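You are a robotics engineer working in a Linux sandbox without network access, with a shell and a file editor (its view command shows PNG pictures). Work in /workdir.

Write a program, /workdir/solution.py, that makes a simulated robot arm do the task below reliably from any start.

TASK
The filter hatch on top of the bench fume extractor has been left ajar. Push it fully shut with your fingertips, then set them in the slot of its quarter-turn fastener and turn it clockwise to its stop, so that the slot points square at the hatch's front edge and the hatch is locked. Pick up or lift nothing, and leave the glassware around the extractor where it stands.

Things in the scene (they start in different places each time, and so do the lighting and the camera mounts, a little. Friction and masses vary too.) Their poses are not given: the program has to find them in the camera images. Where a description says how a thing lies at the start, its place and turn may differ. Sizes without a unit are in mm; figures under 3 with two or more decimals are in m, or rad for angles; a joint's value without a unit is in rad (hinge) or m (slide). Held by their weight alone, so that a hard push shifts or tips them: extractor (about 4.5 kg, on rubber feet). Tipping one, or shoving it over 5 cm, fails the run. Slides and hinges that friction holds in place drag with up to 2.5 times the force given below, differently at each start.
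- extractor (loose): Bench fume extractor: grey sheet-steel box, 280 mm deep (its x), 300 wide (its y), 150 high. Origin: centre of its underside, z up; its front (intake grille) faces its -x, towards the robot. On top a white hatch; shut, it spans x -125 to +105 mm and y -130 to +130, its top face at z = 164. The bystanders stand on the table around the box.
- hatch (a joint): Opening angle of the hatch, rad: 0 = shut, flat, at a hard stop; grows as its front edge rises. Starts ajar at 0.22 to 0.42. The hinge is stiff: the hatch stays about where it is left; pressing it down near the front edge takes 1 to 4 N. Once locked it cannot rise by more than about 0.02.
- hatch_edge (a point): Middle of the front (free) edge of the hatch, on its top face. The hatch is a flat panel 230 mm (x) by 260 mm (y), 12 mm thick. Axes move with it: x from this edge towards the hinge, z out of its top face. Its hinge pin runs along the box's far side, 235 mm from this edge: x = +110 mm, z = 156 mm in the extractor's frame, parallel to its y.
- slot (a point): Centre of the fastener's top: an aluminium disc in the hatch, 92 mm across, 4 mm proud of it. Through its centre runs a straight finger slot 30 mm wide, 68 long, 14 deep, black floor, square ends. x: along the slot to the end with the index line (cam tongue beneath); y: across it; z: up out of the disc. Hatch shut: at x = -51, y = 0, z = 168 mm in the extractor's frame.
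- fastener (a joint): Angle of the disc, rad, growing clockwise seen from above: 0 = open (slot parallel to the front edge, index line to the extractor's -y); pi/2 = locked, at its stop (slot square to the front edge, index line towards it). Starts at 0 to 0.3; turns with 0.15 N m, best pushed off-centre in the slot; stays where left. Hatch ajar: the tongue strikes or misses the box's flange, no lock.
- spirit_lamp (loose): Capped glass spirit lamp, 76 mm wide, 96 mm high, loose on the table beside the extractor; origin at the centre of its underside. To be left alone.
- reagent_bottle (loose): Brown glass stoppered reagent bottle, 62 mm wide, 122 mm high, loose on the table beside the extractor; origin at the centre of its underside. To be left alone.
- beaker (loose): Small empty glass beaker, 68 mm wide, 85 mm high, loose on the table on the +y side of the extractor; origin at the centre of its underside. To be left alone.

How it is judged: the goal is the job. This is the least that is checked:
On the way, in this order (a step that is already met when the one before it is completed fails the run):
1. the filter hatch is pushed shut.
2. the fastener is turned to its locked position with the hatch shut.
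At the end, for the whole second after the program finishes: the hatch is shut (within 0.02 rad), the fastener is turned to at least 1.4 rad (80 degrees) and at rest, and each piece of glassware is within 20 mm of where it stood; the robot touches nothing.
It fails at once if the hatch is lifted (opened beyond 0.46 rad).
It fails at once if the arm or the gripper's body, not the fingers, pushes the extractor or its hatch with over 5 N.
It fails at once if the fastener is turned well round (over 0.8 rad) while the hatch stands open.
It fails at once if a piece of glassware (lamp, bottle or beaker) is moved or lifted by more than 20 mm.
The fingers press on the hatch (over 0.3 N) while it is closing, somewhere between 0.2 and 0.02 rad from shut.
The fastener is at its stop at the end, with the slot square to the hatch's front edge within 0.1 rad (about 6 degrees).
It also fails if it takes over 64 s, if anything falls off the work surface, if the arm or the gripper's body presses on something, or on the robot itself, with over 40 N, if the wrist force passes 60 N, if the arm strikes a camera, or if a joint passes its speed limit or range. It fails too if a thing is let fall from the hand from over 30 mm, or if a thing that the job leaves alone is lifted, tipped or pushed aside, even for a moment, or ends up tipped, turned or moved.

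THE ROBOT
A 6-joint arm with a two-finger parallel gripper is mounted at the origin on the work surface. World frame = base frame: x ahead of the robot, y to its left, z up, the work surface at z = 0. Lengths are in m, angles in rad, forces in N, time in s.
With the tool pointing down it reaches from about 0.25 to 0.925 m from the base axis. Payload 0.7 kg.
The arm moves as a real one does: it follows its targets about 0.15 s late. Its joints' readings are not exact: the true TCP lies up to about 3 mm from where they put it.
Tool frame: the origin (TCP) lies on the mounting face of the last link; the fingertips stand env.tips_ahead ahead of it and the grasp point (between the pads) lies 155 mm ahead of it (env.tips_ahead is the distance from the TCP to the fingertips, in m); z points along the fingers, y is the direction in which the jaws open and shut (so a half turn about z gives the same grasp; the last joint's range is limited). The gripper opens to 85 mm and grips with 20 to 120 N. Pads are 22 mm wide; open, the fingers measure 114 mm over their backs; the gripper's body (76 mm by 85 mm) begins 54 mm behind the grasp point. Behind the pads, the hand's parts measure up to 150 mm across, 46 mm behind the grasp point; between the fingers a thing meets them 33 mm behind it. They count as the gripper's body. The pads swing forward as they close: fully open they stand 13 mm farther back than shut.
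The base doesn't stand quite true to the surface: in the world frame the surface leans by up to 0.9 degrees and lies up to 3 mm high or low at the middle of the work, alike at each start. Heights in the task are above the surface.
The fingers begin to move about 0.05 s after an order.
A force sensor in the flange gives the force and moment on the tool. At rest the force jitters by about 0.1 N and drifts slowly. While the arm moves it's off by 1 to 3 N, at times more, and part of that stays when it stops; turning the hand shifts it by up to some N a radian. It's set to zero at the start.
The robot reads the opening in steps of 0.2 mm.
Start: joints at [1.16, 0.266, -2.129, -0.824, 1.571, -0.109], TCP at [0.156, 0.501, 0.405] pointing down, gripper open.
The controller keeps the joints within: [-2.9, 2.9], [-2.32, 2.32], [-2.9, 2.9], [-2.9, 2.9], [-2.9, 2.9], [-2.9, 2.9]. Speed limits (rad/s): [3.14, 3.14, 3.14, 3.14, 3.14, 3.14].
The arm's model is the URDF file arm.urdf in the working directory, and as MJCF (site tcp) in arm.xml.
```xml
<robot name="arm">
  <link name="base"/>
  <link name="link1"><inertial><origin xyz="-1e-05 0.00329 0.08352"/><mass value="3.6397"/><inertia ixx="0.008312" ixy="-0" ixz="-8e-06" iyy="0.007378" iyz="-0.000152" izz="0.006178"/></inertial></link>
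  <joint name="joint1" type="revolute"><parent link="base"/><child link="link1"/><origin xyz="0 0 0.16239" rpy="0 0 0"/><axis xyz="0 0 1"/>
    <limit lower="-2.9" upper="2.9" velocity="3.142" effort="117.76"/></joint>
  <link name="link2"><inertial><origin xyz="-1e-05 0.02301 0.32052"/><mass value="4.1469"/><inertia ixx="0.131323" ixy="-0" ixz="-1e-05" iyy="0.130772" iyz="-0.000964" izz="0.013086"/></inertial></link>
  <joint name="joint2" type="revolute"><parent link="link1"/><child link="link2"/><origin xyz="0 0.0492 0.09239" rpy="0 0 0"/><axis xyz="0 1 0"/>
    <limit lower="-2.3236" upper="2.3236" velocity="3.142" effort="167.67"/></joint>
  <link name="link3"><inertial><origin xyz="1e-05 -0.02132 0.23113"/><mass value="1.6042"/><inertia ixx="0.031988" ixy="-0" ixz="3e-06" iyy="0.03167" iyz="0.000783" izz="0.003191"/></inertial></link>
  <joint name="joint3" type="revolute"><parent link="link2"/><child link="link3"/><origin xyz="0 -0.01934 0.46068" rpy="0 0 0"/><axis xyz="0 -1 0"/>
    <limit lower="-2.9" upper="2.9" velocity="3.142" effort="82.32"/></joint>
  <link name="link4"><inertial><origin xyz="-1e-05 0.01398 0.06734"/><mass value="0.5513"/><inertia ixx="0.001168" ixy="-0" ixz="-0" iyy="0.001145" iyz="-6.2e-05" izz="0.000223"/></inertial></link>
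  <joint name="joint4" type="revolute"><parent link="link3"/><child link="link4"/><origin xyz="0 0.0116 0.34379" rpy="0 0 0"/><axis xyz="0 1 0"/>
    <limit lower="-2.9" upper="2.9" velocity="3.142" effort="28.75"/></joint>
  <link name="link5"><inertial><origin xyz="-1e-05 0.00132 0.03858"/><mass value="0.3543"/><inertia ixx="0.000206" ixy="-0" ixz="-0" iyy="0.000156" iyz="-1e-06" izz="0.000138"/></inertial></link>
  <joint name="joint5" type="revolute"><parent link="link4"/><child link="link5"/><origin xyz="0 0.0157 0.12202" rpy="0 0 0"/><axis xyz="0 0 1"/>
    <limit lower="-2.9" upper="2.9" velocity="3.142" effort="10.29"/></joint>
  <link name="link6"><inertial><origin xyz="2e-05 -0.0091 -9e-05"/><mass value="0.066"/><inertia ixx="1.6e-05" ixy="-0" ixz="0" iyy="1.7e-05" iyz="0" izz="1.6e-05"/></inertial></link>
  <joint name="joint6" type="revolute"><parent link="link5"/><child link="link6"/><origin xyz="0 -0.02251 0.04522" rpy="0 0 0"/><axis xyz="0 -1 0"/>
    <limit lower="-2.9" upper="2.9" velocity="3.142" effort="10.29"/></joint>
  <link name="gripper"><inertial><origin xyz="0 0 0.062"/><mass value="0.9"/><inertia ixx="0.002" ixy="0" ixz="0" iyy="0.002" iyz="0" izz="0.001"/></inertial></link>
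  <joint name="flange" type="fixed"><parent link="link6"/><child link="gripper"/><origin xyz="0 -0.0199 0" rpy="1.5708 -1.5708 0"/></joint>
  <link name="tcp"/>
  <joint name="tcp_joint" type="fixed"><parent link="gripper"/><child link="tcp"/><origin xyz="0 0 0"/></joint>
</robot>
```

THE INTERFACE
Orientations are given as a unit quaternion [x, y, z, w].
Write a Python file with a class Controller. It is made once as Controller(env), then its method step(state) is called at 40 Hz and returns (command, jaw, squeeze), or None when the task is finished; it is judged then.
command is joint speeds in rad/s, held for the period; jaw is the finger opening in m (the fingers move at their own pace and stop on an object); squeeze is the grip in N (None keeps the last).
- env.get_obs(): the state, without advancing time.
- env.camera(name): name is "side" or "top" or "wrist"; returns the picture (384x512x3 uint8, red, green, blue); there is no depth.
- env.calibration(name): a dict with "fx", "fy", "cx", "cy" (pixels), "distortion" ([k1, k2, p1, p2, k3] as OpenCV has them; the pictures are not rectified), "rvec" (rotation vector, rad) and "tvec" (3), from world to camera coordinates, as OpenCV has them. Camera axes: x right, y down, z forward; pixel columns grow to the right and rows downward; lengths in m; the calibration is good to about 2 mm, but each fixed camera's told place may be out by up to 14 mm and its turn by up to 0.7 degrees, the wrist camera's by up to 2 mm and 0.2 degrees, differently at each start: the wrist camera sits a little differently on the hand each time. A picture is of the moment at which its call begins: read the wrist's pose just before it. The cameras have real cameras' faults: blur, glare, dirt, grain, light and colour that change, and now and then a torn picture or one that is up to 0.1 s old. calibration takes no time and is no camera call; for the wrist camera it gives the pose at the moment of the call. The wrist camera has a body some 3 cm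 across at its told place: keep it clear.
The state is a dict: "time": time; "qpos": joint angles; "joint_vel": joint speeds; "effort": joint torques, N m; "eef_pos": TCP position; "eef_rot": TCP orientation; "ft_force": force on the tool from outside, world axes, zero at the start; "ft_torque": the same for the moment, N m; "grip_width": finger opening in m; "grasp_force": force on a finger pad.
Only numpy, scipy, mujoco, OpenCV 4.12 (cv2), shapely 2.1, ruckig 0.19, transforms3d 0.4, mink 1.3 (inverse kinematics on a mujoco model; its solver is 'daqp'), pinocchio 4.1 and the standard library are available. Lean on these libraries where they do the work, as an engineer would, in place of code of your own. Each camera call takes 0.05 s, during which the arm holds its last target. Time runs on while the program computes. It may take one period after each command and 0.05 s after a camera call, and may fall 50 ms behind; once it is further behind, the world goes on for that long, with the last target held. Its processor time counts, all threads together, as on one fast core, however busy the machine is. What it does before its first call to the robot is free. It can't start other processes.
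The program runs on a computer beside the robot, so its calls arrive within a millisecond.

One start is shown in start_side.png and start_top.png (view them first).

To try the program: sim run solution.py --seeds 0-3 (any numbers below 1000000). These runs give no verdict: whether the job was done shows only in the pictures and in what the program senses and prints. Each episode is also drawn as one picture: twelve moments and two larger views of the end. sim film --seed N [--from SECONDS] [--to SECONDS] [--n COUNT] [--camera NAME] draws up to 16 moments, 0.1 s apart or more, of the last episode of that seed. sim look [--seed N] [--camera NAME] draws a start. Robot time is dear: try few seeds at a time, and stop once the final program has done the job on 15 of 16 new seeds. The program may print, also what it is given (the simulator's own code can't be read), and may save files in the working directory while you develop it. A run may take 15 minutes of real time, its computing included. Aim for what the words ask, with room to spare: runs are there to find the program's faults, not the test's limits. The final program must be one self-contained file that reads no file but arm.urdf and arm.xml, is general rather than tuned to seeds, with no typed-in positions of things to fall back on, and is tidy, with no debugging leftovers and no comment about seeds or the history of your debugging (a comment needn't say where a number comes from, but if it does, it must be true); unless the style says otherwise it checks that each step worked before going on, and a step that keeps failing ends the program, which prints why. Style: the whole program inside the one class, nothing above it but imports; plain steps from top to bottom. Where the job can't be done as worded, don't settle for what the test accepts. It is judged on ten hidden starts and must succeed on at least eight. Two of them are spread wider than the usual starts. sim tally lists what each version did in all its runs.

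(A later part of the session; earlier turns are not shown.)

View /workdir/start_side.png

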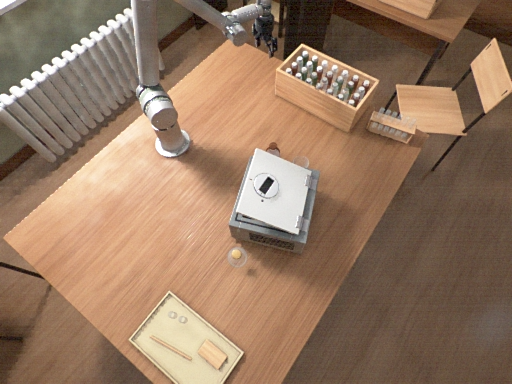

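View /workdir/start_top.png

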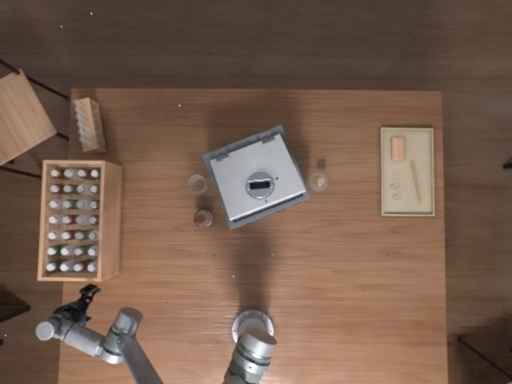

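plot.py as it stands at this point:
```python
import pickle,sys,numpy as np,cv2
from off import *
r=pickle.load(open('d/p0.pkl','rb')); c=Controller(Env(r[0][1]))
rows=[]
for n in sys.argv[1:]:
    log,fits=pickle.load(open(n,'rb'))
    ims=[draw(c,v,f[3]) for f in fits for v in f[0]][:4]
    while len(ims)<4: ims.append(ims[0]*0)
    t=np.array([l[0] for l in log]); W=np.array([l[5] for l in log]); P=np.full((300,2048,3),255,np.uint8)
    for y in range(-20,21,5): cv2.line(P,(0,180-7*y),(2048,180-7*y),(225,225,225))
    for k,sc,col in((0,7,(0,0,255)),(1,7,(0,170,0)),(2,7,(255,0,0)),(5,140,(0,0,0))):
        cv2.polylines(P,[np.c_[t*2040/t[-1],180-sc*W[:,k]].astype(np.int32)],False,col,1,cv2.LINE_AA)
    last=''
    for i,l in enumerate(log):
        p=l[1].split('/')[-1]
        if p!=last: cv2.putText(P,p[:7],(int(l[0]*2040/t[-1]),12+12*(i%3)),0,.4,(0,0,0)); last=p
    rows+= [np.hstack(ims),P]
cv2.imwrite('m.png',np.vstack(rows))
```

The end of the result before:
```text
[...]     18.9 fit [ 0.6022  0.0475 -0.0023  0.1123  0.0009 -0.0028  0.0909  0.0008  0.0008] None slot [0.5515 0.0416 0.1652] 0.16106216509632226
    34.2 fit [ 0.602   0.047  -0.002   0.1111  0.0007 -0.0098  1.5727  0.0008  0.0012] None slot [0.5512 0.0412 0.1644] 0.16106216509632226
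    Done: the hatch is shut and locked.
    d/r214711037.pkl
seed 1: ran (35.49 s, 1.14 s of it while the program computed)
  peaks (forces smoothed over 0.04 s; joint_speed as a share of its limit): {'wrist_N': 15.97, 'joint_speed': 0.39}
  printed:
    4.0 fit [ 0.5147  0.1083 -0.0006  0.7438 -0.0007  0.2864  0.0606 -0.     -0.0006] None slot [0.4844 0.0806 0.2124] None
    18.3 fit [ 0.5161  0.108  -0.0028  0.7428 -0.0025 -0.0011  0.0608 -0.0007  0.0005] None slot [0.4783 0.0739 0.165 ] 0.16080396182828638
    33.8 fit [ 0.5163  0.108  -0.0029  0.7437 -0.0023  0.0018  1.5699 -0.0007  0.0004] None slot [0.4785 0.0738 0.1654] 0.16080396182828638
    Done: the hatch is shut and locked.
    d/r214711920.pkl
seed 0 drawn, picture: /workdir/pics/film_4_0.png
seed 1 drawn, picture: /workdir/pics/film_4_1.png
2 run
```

```bash
cd /workdir; python3 plot.py d/r214711037.pkl d/r214711920.pkl
```

View /workdir/m.png

View /workdir/pics/film_4_1.png

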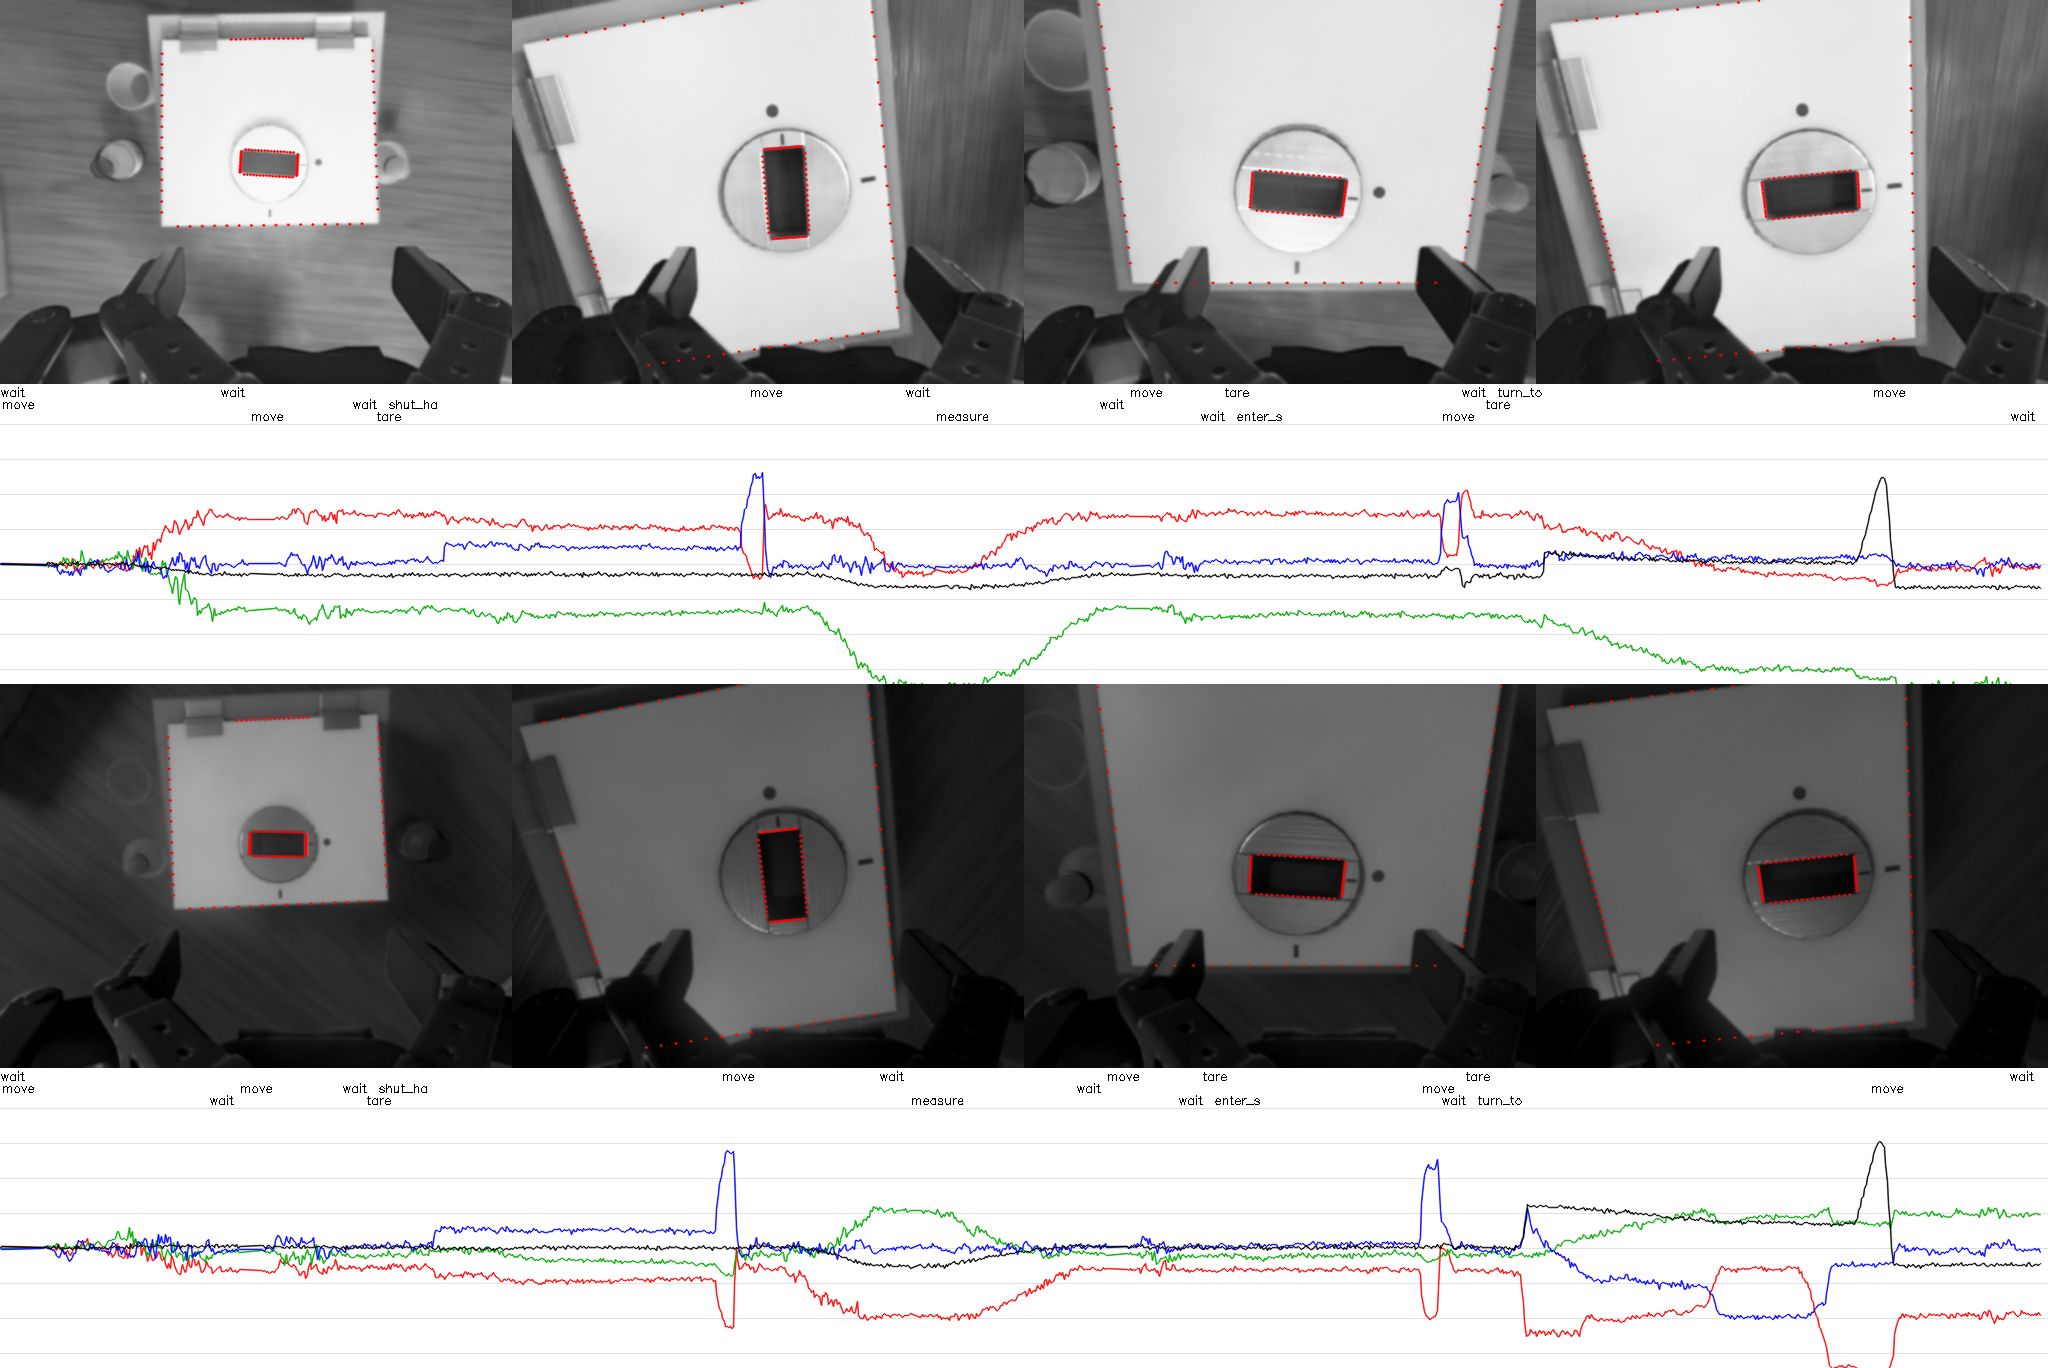

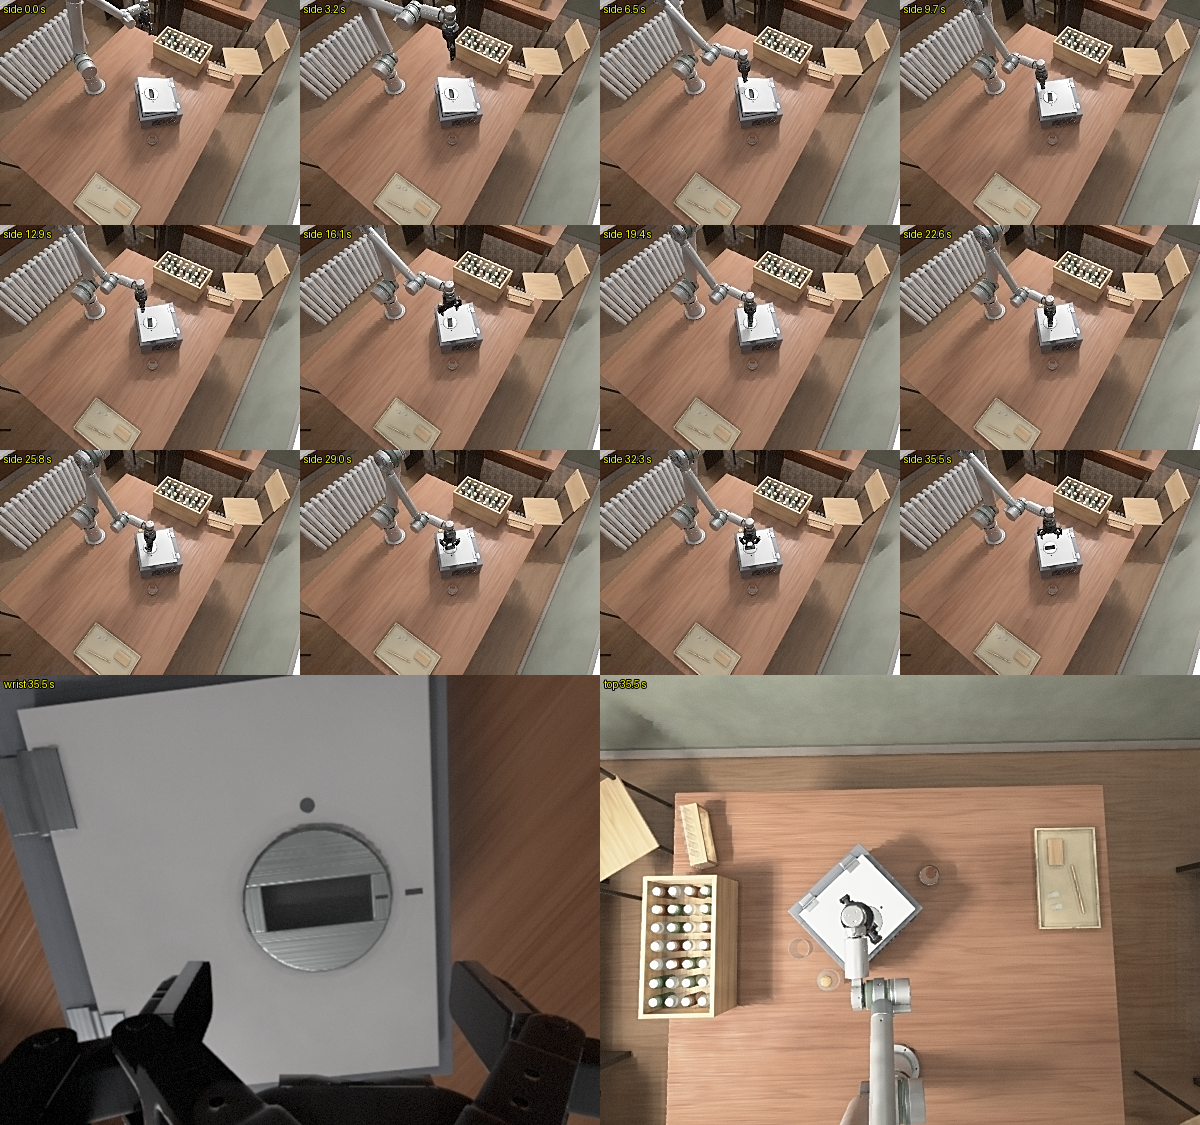

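```bash
cd /workdir; cat > det.py <<'E'
import pickle,sys,numpy as np
np.set_printoptions(precision=2,suppress=True,linewidth=170)
for n in sys.argv[1:]:
    log,fits=pickle.load(open(n,'rb')); sc=fits[1][3]
    Z=np.array([np.r_[l[4],l[5]] for l in log if l[1].endswith('measure_slot')]); cv=np.polynomial.polynomial.polyfit(Z[:,0],Z[:,1:],2)
    i0=[i for i,l in enumerate(log) if l[1].endswith('enter_slot')][-1]; p0=log[i0][2][:3]
    for l in log[i0-8:i0+400:6]:
        print('%.2f'%l[0],l[1].split('/')[-1][:6],(l[2][:3]-p0)*1e3,(l[3]-p0)*1e3,'%.3f %.3f'%(sc[3]-l[2][3]-sc[6],sc[3]-l[4]),l[5]-np.polynomial.polynomial.polyval(l[4],cv),'%.1f'%(l[6]*1e3))
E
python3 det.py d/r214711920.pkl d/r214711037.pkl
```

```text
23.30 enter_ [0.  0.  1.4] [ 0.19 -0.26  3.02] -0.000 0.061 [ 0.22  0.3   0.77  0.01  0.   -0.  ] 32.0
23.45 enter_ [0.   0.   0.35] [ 0.19 -0.26  1.97] -0.000 0.061 [ 0.08  0.31  0.85  0.02 -0.01 -0.01] 32.0
23.60 move [0.   0.   0.82] [ 0.08 -0.27  1.49] -0.000 0.061 [-6.56 -0.95 11.44 -0.14  1.31  0.01] 32.0
23.75 move [0.   0.   4.79] [ 0.03 -0.27  1.49] -0.000 0.061 [-6.59 -0.72 11.58 -0.13  1.31 -0.01] 32.0
23.90 wait [0.   0.   5.06] [-0.37 -0.28  1.6 ] -0.000 0.061 [ 2.96 -0.15  3.41 -0.02 -0.56  0.02] 32.0
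24.05 wait [0.   0.   5.06] [-1.08 -0.3   1.82] -0.000 0.061 [ 0.11  0.03  0.04 -0.01  0.01 -0.02] 32.0
24.20 wait [0.   0.   5.06] [-0.54 -0.29  3.57] -0.000 0.061 [ 0.05 -0.05  0.68 -0.   -0.02  0.01] 32.0
24.35 tare [0.   0.   5.06] [-0.15 -0.27  4.74] -0.000 0.061 [-0.11 -0.4   0.58 -0.    0.01 -0.02] 32.0
24.50 turn_t [0.   0.   5.06] [ 0.02 -0.27  5.22] 0.004 0.061 [ 0.05  0.18 -0.22  0.   -0.01  0.  ] 32.0
24.65 turn_t [0.   0.   5.06] [ 0.11 -0.26  5.4 ] 0.028 0.067 [-0.14  0.45 -0.31 -0.01  0.01 -0.01] 32.0
24.80 turn_t [0.   0.   5.06] [ 0.15 -0.26  5.47] 0.075 0.089 [-0.    0.21 -0.39 -0.01  0.01  0.  ] 32.0
24.95 turn_t [0.   0.   5.06] [ 0.16 -0.26  5.49] 0.141 0.133 [ 0.23  0.13 -0.45  0.01  0.01 -0.02] 32.0
25.10 turn_t [0.   0.   5.06] [ 0.17 -0.26  5.5 ] 0.208 0.195 [ 0.74 -0.2   0.14 -0.    0.01  0.  ] 32.0
25.25 turn_t [-0.13 -0.    5.06] [ 0.02 -0.25  5.17] 0.276 0.260 [-8.05 -0.3   5.26  0.08  1.57  0.21] 32.0
25.40 turn_t [-0.52 -0.02  5.06] [-0.04 -0.25  5.3 ] 0.343 0.327 [-6.95 -0.36  2.71  0.08  1.31  0.3 ] 32.0
25.55 turn_t [-0.86 -0.02  5.06] [-0.06 -0.25  5.36] 0.411 0.395 [-6.42 -0.38  0.16  0.14  1.29  0.31] 32.0
25.70 turn_t [-1.18 -0.01  5.06] [-0.08 -0.24  5.43] 0.478 0.462 [-5.8   0.2  -0.27  0.21  1.27  0.3 ] 32.0
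25.85 turn_t [-1.47  0.03  5.06] [-0.09 -0.24  5.48] 0.546 0.530 [-5.48  1.12 -1.21  0.24  1.21  0.32] 32.0
26.00 turn_t [-1.73  0.09  5.06] [-0.11 -0.24  5.54] 0.613 0.598 [-6.02  1.1  -2.01  0.29  1.14  0.31] 32.0
26.15 turn_t [-1.95  0.15  5.06] [-0.15 -0.24  5.57] 0.681 0.665 [-4.83  1.21 -3.44  0.34  0.92  0.31] 32.0
26.30 turn_t [-1.99  0.17  5.06] [-0.21 -0.24  5.61] 0.748 0.733 [-2.73  1.23 -4.06  0.37  0.58  0.32] 32.0
26.45 turn_t [-2.01  0.18  5.06] [-0.21 -0.24  5.62] 0.816 0.800 [-2.94  1.5  -4.47  0.36  0.51  0.31] 32.0
26.60 turn_t [-2.01  0.18  5.06] [-0.21 -0.24  5.62] 0.883 0.868 [-2.27  2.04 -4.67  0.37  0.44  0.33] 32.0
26.75 turn_t [-2.02  0.18  5.06] [-0.2  -0.25  5.63] 0.951 0.935 [-2.32  1.51 -4.55  0.38  0.36  0.29] 32.0
26.90 turn_t [-2.02  0.18  5.06] [-0.2  -0.24  5.63] 1.018 1.003 [-1.79  2.2  -3.75  0.39  0.31  0.33] 32.0
27.05 turn_t [-2.02  0.18  5.06] [-0.2  -0.24  5.64] 1.086 1.070 [-1.43  2.3  -4.18  0.38  0.22  0.31] 32.0
27.20 turn_t [-2.02  0.18  5.06] [-0.19 -0.25  5.64] 1.153 1.138 [-0.78  1.61 -4.69  0.36  0.17  0.31] 32.0
27.35 turn_t [-2.02  0.18  5.06] [-0.19 -0.25  5.64] 1.221 1.205 [-0.76  1.59 -4.5   0.36  0.1   0.32] 32.0
27.50 turn_t [-2.02  0.18  5.06] [-0.19 -0.25  5.65] 1.288 1.273 [-0.57  1.41 -4.83  0.36  0.03  0.3 ] 32.0
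27.65 turn_t [-2.02  0.18  5.06] [-0.18 -0.25  5.65] 1.356 1.340 [ 0.24  1.29 -5.63  0.33 -0.04  0.3 ] 32.0
27.80 turn_t [-2.02  0.18  5.06] [-0.18 -0.25  5.65] 1.421 1.408 [ 0.03  1.19 -5.47  0.3  -0.09  0.32] 32.0
27.95 turn_t [-2.02  0.18  5.06] [-0.18 -0.25  5.65] 1.472 1.472 [ 0.48  1.07 -5.68  0.28 -0.15  0.32] 32.0
28.10 turn_t [-2.02  0.18  5.06] [-0.17 -0.25  5.66] 1.511 1.525 [ 1.52  1.36 -5.13  0.23 -0.19  0.3 ] 32.0
28.25 turn_t [-2.02  0.18  5.06] [-0.25 -0.26  5.67] 1.541 1.566 [ 1.83  0.7  -5.88  0.2  -0.33  0.31] 32.0
28.40 turn_t [-1.9   0.19  5.06] [-0.74 -0.29  5.8 ] 1.564 1.598 [ 5.83 -0.49 -8.77  0.01 -1.05  0.31] 32.0
28.55 turn_t [-1.57  0.15  5.06] [-0.87 -0.31  5.86] 1.582 1.622 [ 6.64 -1.12 -9.75 -0.07 -1.29  0.31] 32.0
28.70 turn_t [-1.23  0.11  5.06] [-0.88 -0.3   5.85] 1.596 1.641 [  6.81  -0.94 -10.16  -0.07  -1.3    0.31] 32.0
28.85 turn_t [-0.9   0.08  5.06] [-0.87 -0.31  5.86] 1.606 1.655 [  6.91  -0.74 -10.01  -0.08  -1.31   0.3 ] 32.0
29.00 turn_t [-0.55  0.06  5.06] [-0.87 -0.3   5.86] 1.617 1.667 [ 7.15 -0.45 -9.58 -0.07 -1.3   0.32] 32.0
29.15 turn_t [-0.19  0.04  5.06] [-0.87 -0.31  5.86] 1.627 1.677 [  7.24  -0.33 -10.06  -0.09  -1.31   0.3 ] 32.0
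29.30 turn_t [0.15 0.02 5.06] [-0.87 -0.31  5.86] 1.638 1.688 [ 6.82 -0.59 -9.98 -0.09 -1.29  0.31] 32.0
29.45 turn_t [ 0.48 -0.    5.06] [-0.87 -0.31  5.86] 1.648 1.698 [ 6.99 -0.6  -9.76 -0.09 -1.3   0.31] 32.0
29.60 turn_t [ 0.83 -0.03  5.06] [-0.87 -0.31  5.86] 1.659 1.709 [ 7.21 -0.7  -9.44 -0.09 -1.3   0.31] 32.0
29.75 turn_t [ 1.19 -0.06  5.06] [-0.87 -0.31  5.86] 1.669 1.719 [ 7.11 -0.85 -9.49 -0.11 -1.31  0.3 ] 32.0
29.90 turn_t [ 1.43 -0.09  5.06] [-0.78 -0.3   5.9 ] 1.680 1.729 [ 5.04 -0.78 -9.77 -0.1  -0.96  0.31] 32.0
30.05 turn_t [ 1.46 -0.1   5.06] [-0.29 -0.28  5.88] 1.690 1.740 [ 0.1  -0.81 -8.36 -0.06 -0.08  0.31] 32.0
30.20 turn_t [ 1.45 -0.1   5.06] [ 0.02 -0.25  5.93] 1.701 1.750 [-3.66  0.06 -7.89  0.05  0.68  0.31] 32.0
30.35 turn_t [ 1.12 -0.14  5.06] [ 0.25 -0.11  5.73] 1.711 1.760 [-7.17 -2.12 -2.29 -0.34  1.41  0.3 ] 32.0
30.50 turn_t [ 0.75 -0.24  5.06] [ 0.25 -0.11  5.73] 1.722 1.771 [-7.15 -1.83 -2.27 -0.37  1.39  0.3 ] 32.0
30.65 turn_t [ 0.37 -0.34  5.06] [ 0.25 -0.11  5.73] 1.732 1.781 [-7.02 -1.84 -1.92 -0.36  1.39  0.31] 32.0
30.80 turn_t [-0.05 -0.44  5.06] [ 0.25 -0.11  5.72] 1.743 1.791 [-7.57 -2.23 -2.13 -0.38  1.46  0.5 ] 32.0
30.95 move [-0.42 -0.55  5.06] [ 0.24 -0.11  5.72] 1.752 1.801 [-7.92 -2.45 -2.46 -0.4   1.53  0.73] 32.0
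31.10 move [-0.42 -0.55  5.06] [ 0.24 -0.11  5.72] 1.734 1.807 [-7.97 -2.71 -2.05 -0.41  1.57  0.9 ] 32.0
31.25 move [-0.42 -0.55  5.06] [ 0.25 -0.11  5.72] 1.674 1.793 [-7.38 -2.09 -2.29 -0.38  1.46  0.46] 32.0
31.40 move [-0.42 -0.55  5.06] [ 0.41 -0.1   6.11] 1.626 1.744 [-0.73 -0.2   0.02  0.02  0.18  0.01] 32.0
31.55 move [-0.42 -0.55  5.07] [ 0.48 -0.1   6.38] 1.621 1.700 [ 0.29 -0.3   0.05  0.01  0.01 -0.01] 32.0
31.70 move [-0.42 -0.55  8.48] [ 0.49 -0.1   6.43] 1.621 1.685 [-0.27 -0.28  0.18 -0.   -0.   -0.01] 32.0
31.85 move [-0.42 -0.55 14.48] [-0.18 -0.12  7.02] 1.621 1.682 [-0.1   0.09 -0.1   0.    0.    0.  ] 32.0
32.00 move [-0.42 -0.55 20.48] [-0.41 -0.13 13.13] 1.621 1.681 [ 0.33 -0.27 -0.23  0.01 -0.01  0.01] 32.0
32.15 move [-0.42 -0.55 26.48] [-0.37 -0.13 19.97] 1.621 1.681 [ 0.3  -0.32 -0.59 -0.   -0.01  0.  ] 32.0
32.30 move [-0.42 -0.55 31.6 ] [-0.38 -0.13 26.2 ] 1.621 1.681 [ 0.36 -0.23 -0.21 -0.    0.    0.02] 32.0
32.45 move [-0.42 -0.55 32.08] [-0.37 -0.12 31.34] 1.621 1.681 [ 0.15  0.28 -0.12  0.    0.    0.02] 32.0
32.60 move [-0.42 -0.55 38.59] [-0.4  -0.13 32.63] 1.621 1.681 [ 0.32 -0.29 -0.69  0.01 -0.    0.01] 32.0
32.75 move [-0.42 -0.55 61.06] [-0.34 -0.13 38.28] 1.621 1.681 [-0.29 -0.53 -0.32 -0.    0.    0.  ] 32.0
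32.90 move [-0.42 -0.55 89.76] [-0.12 -0.12 58.17] 1.621 1.681 [ 0.89  0.8  -0.06  0.   -0.   -0.01] 32.0
33.05 move [ -0.42  -0.55 108.41] [-0.08 -0.11 85.81] 1.621 1.681 [ 0.17  0.35  0.73  0.01 -0.01  0.01] 32.0
33.20 move [ -0.42  -0.55 111.97] [ -0.4   -0.12 106.16] 1.621 1.681 [ 0.63 -0.41  0.62  0.01 -0.   -0.  ] 32.0
33.35 wait [ -0.42  -0.55 111.98] [ -0.57  -0.13 111.83] 1.621 1.681 [ 0.32 -0.18 -0.17  0.02  0.01  0.01] 37.9
23.94 enter_ [0.  0.  1.4] [ 0.15 -0.13  3.07] 0.000 0.091 [ 0.71 -0.33  0.96  0.01  0.   -0.03] 32.0
24.09 enter_ [0.   0.   0.35] [ 0.15 -0.13  2.02] 0.000 0.091 [ 0.29 -0.4   0.42 -0.01 -0.01 -0.01] 32.0
24.24 move [0.   0.   0.82] [ 0.08 -0.13  1.56] 0.000 0.091 [-5.47 -0.76  9.23  0.08  1.13  0.06] 32.0
24.39 move [0.   0.   4.84] [ 0.03 -0.12  1.56] 0.000 0.091 [-5.59 -0.49  9.3   0.07  1.14  0.05] 32.0
24.54 wait [0.   0.   5.12] [-0.13 -0.13  1.63] 0.000 0.091 [ 3.41 -0.49  4.01  0.04 -0.62 -0.09] 32.0
24.69 wait [0.   0.   5.12] [-0.73 -0.11  1.72] 0.000 0.091 [ 0.57 -0.14  1.05  0.01 -0.11 -0.01] 32.0
24.84 wait [0.   0.   5.12] [-0.86 -0.1   2.79] 0.000 0.091 [ 0.71 -0.1   0.32  0.    0.   -0.01] 32.0
24.99 tare [0.   0.   5.12] [-0.28 -0.12  4.5 ] 0.000 0.091 [-0.24 -0.76  0.1  -0.   -0.01 -0.01] 32.0
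25.14 turn_t [0.   0.   5.12] [-0.06 -0.12  5.18] 0.004 0.091 [ 0.09 -0.72  0.12 -0.03 -0.02  0.02] 32.0
25.29 turn_t [0.   0.   5.12] [ 0.04 -0.13  5.45] 0.028 0.096 [ 0.2  -0.47  0.33 -0.02  0.02 -0.  ] 32.0
25.44 turn_t [0.   0.   5.12] [ 0.1  -0.13  5.55] 0.075 0.119 [ 0.08 -0.26 -0.11 -0.01 -0.    0.  ] 32.0
25.59 turn_t [0.   0.   5.12] [ 0.12 -0.13  5.59] 0.141 0.163 [ 0.64 -0.56  0.24 -0.02  0.    0.  ] 32.0
25.74 turn_t [0.   0.   5.12] [ 0.12 -0.13  5.59] 0.208 0.224 [ 0.1   0.07  0.77 -0.01 -0.01 -0.01] 32.0
25.89 turn_t [0.   0.   5.12] [ 0.09 -0.1   5.52] 0.276 0.290 [-1.68  1.76  1.25  0.32  0.32  0.18] 32.0
26.04 turn_t [0.   0.   5.12] [ 0.09 -0.1   5.52] 0.343 0.358 [-1.62  0.96  1.89  0.34  0.29  0.19] 32.0
26.19 turn_t [0.   0.   5.12] [ 0.09 -0.1   5.52] 0.411 0.425 [-2.11  1.38  0.9   0.34  0.3   0.2 ] 32.0
26.34 turn_t [0.   0.   5.12] [ 0.09 -0.1   5.52] 0.478 0.492 [-1.42  1.18  1.26  0.38  0.31  0.18] 32.0
26.49 turn_t [0.   0.   5.12] [ 0.09 -0.1   5.52] 0.546 0.560 [-1.33  1.92  2.    0.37  0.31  0.19] 32.0
26.64 turn_t [-0.    0.    5.12] [ 0.09 -0.1   5.52] 0.613 0.628 [-1.56  2.02  1.33  0.39  0.31  0.18] 32.0
26.79 turn_t [-0.    0.    5.12] [ 0.09 -0.09  5.52] 0.681 0.695 [-2.03  1.9   1.17  0.41  0.29  0.18] 32.0
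26.94 turn_t [-0.01  0.02  5.12] [ 0.09 -0.09  5.52] 0.748 0.763 [-1.69  2.33  1.48  0.42  0.3   0.19] 32.0
27.09 turn_t [-0.01  0.02  5.12] [ 0.09 -0.09  5.52] 0.816 0.830 [-0.77  1.78  1.1   0.41  0.27  0.18] 32.0
27.24 turn_t [-0.01  0.02  5.12] [ 0.09 -0.09  5.52] 0.883 0.898 [-1.38  2.19  1.4   0.41  0.25  0.18] 32.0
27.39 turn_t [-0.01  0.02  5.12] [ 0.09 -0.09  5.52] 0.951 0.965 [-1.54  1.95  0.92  0.41  0.26  0.18] 32.0
27.54 turn_t [-0.01  0.02  5.12] [ 0.09 -0.09  5.52] 1.018 1.033 [-0.95  1.96  1.35  0.42  0.24  0.19] 32.0
27.69 turn_t [-0.02  0.02  5.12] [ 0.09 -0.09  5.52] 1.086 1.100 [-1.26  1.8   0.82  0.43  0.25  0.18] 32.0
27.84 turn_t [-0.02  0.02  5.12] [ 0.09 -0.09  5.52] 1.153 1.168 [-1.78  1.92  1.54  0.46  0.24  0.19] 32.0
27.99 turn_t [-0.02  0.02  5.12] [ 0.09 -0.09  5.52] 1.221 1.235 [-1.44  1.87  1.28  0.43  0.23  0.18] 32.0
28.14 turn_t [-0.02  0.02  5.12] [ 0.1  -0.09  5.53] 1.288 1.303 [-0.75  2.52  0.71  0.45  0.19  0.17] 32.0
28.29 turn_t [-0.02  0.03  5.12] [ 0.1  -0.09  5.53] 1.356 1.370 [-1.41  2.32  1.48  0.44  0.18  0.18] 32.0
28.44 turn_t [-0.02  0.03  5.12] [ 0.09 -0.09  5.53] 1.415 1.437 [-1.58  1.7   1.26  0.43  0.18  0.19] 32.0
28.59 turn_t [-0.02  0.03  5.12] [ 0.1  -0.09  5.52] 1.460 1.496 [-1.09  1.87  0.63  0.43  0.17  0.16] 32.0
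28.74 turn_t [-0.02  0.03  5.12] [ 0.1  -0.09  5.53] 1.495 1.544 [-1.47  2.29  1.39  0.43  0.17  0.2 ] 32.0
28.89 turn_t [-0.02  0.04  5.12] [ 0.1  -0.09  5.53] 1.522 1.581 [-0.94  1.98  1.33  0.4   0.17  0.17] 32.0
29.04 turn_t [-0.02  0.04  5.12] [ 0.1  -0.09  5.53] 1.543 1.609 [-0.76  2.26  1.08  0.42  0.13  0.17] 32.0
29.19 turn_t [-0.02  0.04  5.12] [ 0.1  -0.09  5.53] 1.558 1.631 [-0.97  1.65  1.24  0.41  0.13  0.18] 32.0
29.34 turn_t [-0.02  0.04  5.12] [ 0.1  -0.09  5.53] 1.571 1.647 [-0.71  2.4   1.35  0.44  0.14  0.18] 32.0
29.49 turn_t [-0.02  0.04  5.12] [ 0.1  -0.09  5.53] 1.581 1.660 [-0.75  2.5   1.07  0.4   0.12  0.17] 32.0
29.64 turn_t [-0.03  0.04  5.12] [ 0.1  -0.09  5.53] 1.592 1.671 [-0.61  2.38  0.57  0.42  0.13  0.17] 32.0
29.79 turn_t [-0.03  0.04  5.12] [ 0.1  -0.09  5.53] 1.602 1.681 [-0.91  2.68  0.69  0.43  0.12  0.17] 32.0
29.94 turn_t [-0.03  0.05  5.12] [ 0.1  -0.09  5.53] 1.613 1.692 [-0.6   2.62  0.77  0.42  0.13  0.17] 32.0
30.09 turn_t [-0.03  0.06  5.12] [ 0.1  -0.09  5.53] 1.623 1.702 [-0.52  2.15  1.02  0.4   0.13  0.19] 32.0
30.24 turn_t [-0.03  0.06  5.12] [ 0.1  -0.09  5.53] 1.634 1.713 [-0.39  2.22  0.95  0.43  0.13  0.18] 32.0
30.39 turn_t [-0.03  0.06  5.12] [ 0.1  -0.09  5.53] 1.644 1.723 [-0.35  2.27  0.87  0.41  0.11  0.18] 32.0
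30.54 turn_t [-0.03  0.06  5.12] [ 0.1  -0.09  5.53] 1.655 1.734 [-0.31  2.22  1.24  0.41  0.11  0.18] 32.0
30.69 turn_t [-0.03  0.06  5.12] [ 0.1  -0.09  5.53] 1.665 1.744 [-0.56  2.16  1.22  0.42  0.12  0.16] 32.0
30.84 turn_t [-0.03  0.07  5.12] [ 0.1  -0.09  5.53] 1.676 1.755 [-0.28  2.78  1.3   0.48  0.1   0.18] 32.0
30.99 turn_t [-0.03  0.07  5.12] [ 0.1  -0.09  5.53] 1.686 1.765 [-0.44  2.57  1.52  0.46  0.1   0.18] 32.0
31.14 turn_t [-0.03  0.07  5.12] [0.08 0.09 5.53] 1.697 1.776 [-0.33  1.7   1.36  0.27  0.1   0.22] 32.0
31.29 turn_t [-0.03  0.07  5.12] [0.08 0.13 5.53] 1.707 1.786 [-0.4   1.58  1.08  0.23  0.11  0.41] 32.0
31.44 move [-0.03  0.07  5.12] [0.08 0.14 5.54] 1.711 1.796 [-0.56  1.15  1.8   0.19  0.15  0.68] 32.0
31.59 move [-0.03  0.07  5.12] [0.08 0.15 5.55] 1.677 1.799 [-0.9   1.47  1.39  0.2   0.23  0.77] 32.0
31.74 move [-0.03  0.07  5.12] [0.08 0.13 5.54] 1.614 1.770 [-0.63  1.42  0.86  0.16  0.15  0.1 ] 32.0
31.89 move [-0.03  0.07  5.12] [0.11 0.12 5.62] 1.583 1.717 [ 0.12  0.22  0.02 -0.01 -0.01  0.  ] 32.0
32.04 move [-0.03  0.07  5.47] [0.11 0.12 5.62] 1.582 1.684 [ 0.38  0.39 -0.08 -0.01 -0.01  0.01] 32.0
32.19 move [-0.03  0.07 10.54] [0.09 0.12 6.55] 1.582 1.675 [-0.17  0.   -0.1  -0.    0.01 -0.  ] 32.0
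32.34 move [-0.03  0.07 16.54] [ 0.25  0.11 11.05] 1.582 1.674 [ 0.27 -0.25 -0.53  0.    0.02 -0.01] 32.0
32.49 move [-0.03  0.07 22.54] [ 0.16  0.12 16.81] 1.582 1.673 [ 0.29  0.68 -0.01 -0.01  0.01  0.01] 32.0
32.64 move [-0.03  0.07 28.54] [ 0.11  0.13 22.63] 1.582 1.673 [ 0.07 -0.63  0.5  -0.02 -0.   -0.01] 32.0
32.79 move [-0.03  0.07 32.13] [ 0.1   0.14 28.46] 1.582 1.673 [-0.4  -0.4   0.81 -0.03 -0.02  0.  ] 32.0
32.94 move [-0.03  0.07 32.98] [ 0.09  0.14 32.34] 1.582 1.673 [-0.34 -0.04 -0.   -0.01 -0.   -0.  ] 32.0
33.09 move [-0.03  0.07 44.56] [ 0.03  0.15 33.54] 1.582 1.673 [ 0.24  0.3  -0.31  0.   -0.   -0.  ] 32.0
33.24 move [-0.03  0.07 70.93] [ 0.13  0.15 43.63] 1.582 1.673 [ 1.22  0.32 -1.39 -0.02 -0.    0.  ] 32.0
33.39 move [-0.03  0.07 98.  ] [ 0.31  0.14 67.67] 1.582 1.673 [-1.05  0.59  0.4  -0.01 -0.    0.01] 32.0
33.54 move [ -0.03   0.07 110.97] [ 0.24  0.14 94.57] 1.582 1.673 [-0.16 -0.74  1.1  -0.01 -0.    0.  ] 32.0
33.69 wait [ -0.03   0.07 112.15] [ -0.05   0.15 109.9 ] 1.582 1.673 [ 0.16  0.31  0.51 -0.   -0.02 -0.01] 32.0
33.84 wait [ -0.03   0.07 112.15] [ -0.09   0.15 112.16] 1.582 1.673 [ 0.5  -0.22  0.01 -0.02 -0.01  0.  ] 45.3
33.99 wait [ -0.03   0.07 112.15] [  0.02   0.15 112.15] 1.582 1.673 [ 0.36 -0.29  0.01 -0.01 -0.01  0.01] 67.2
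```

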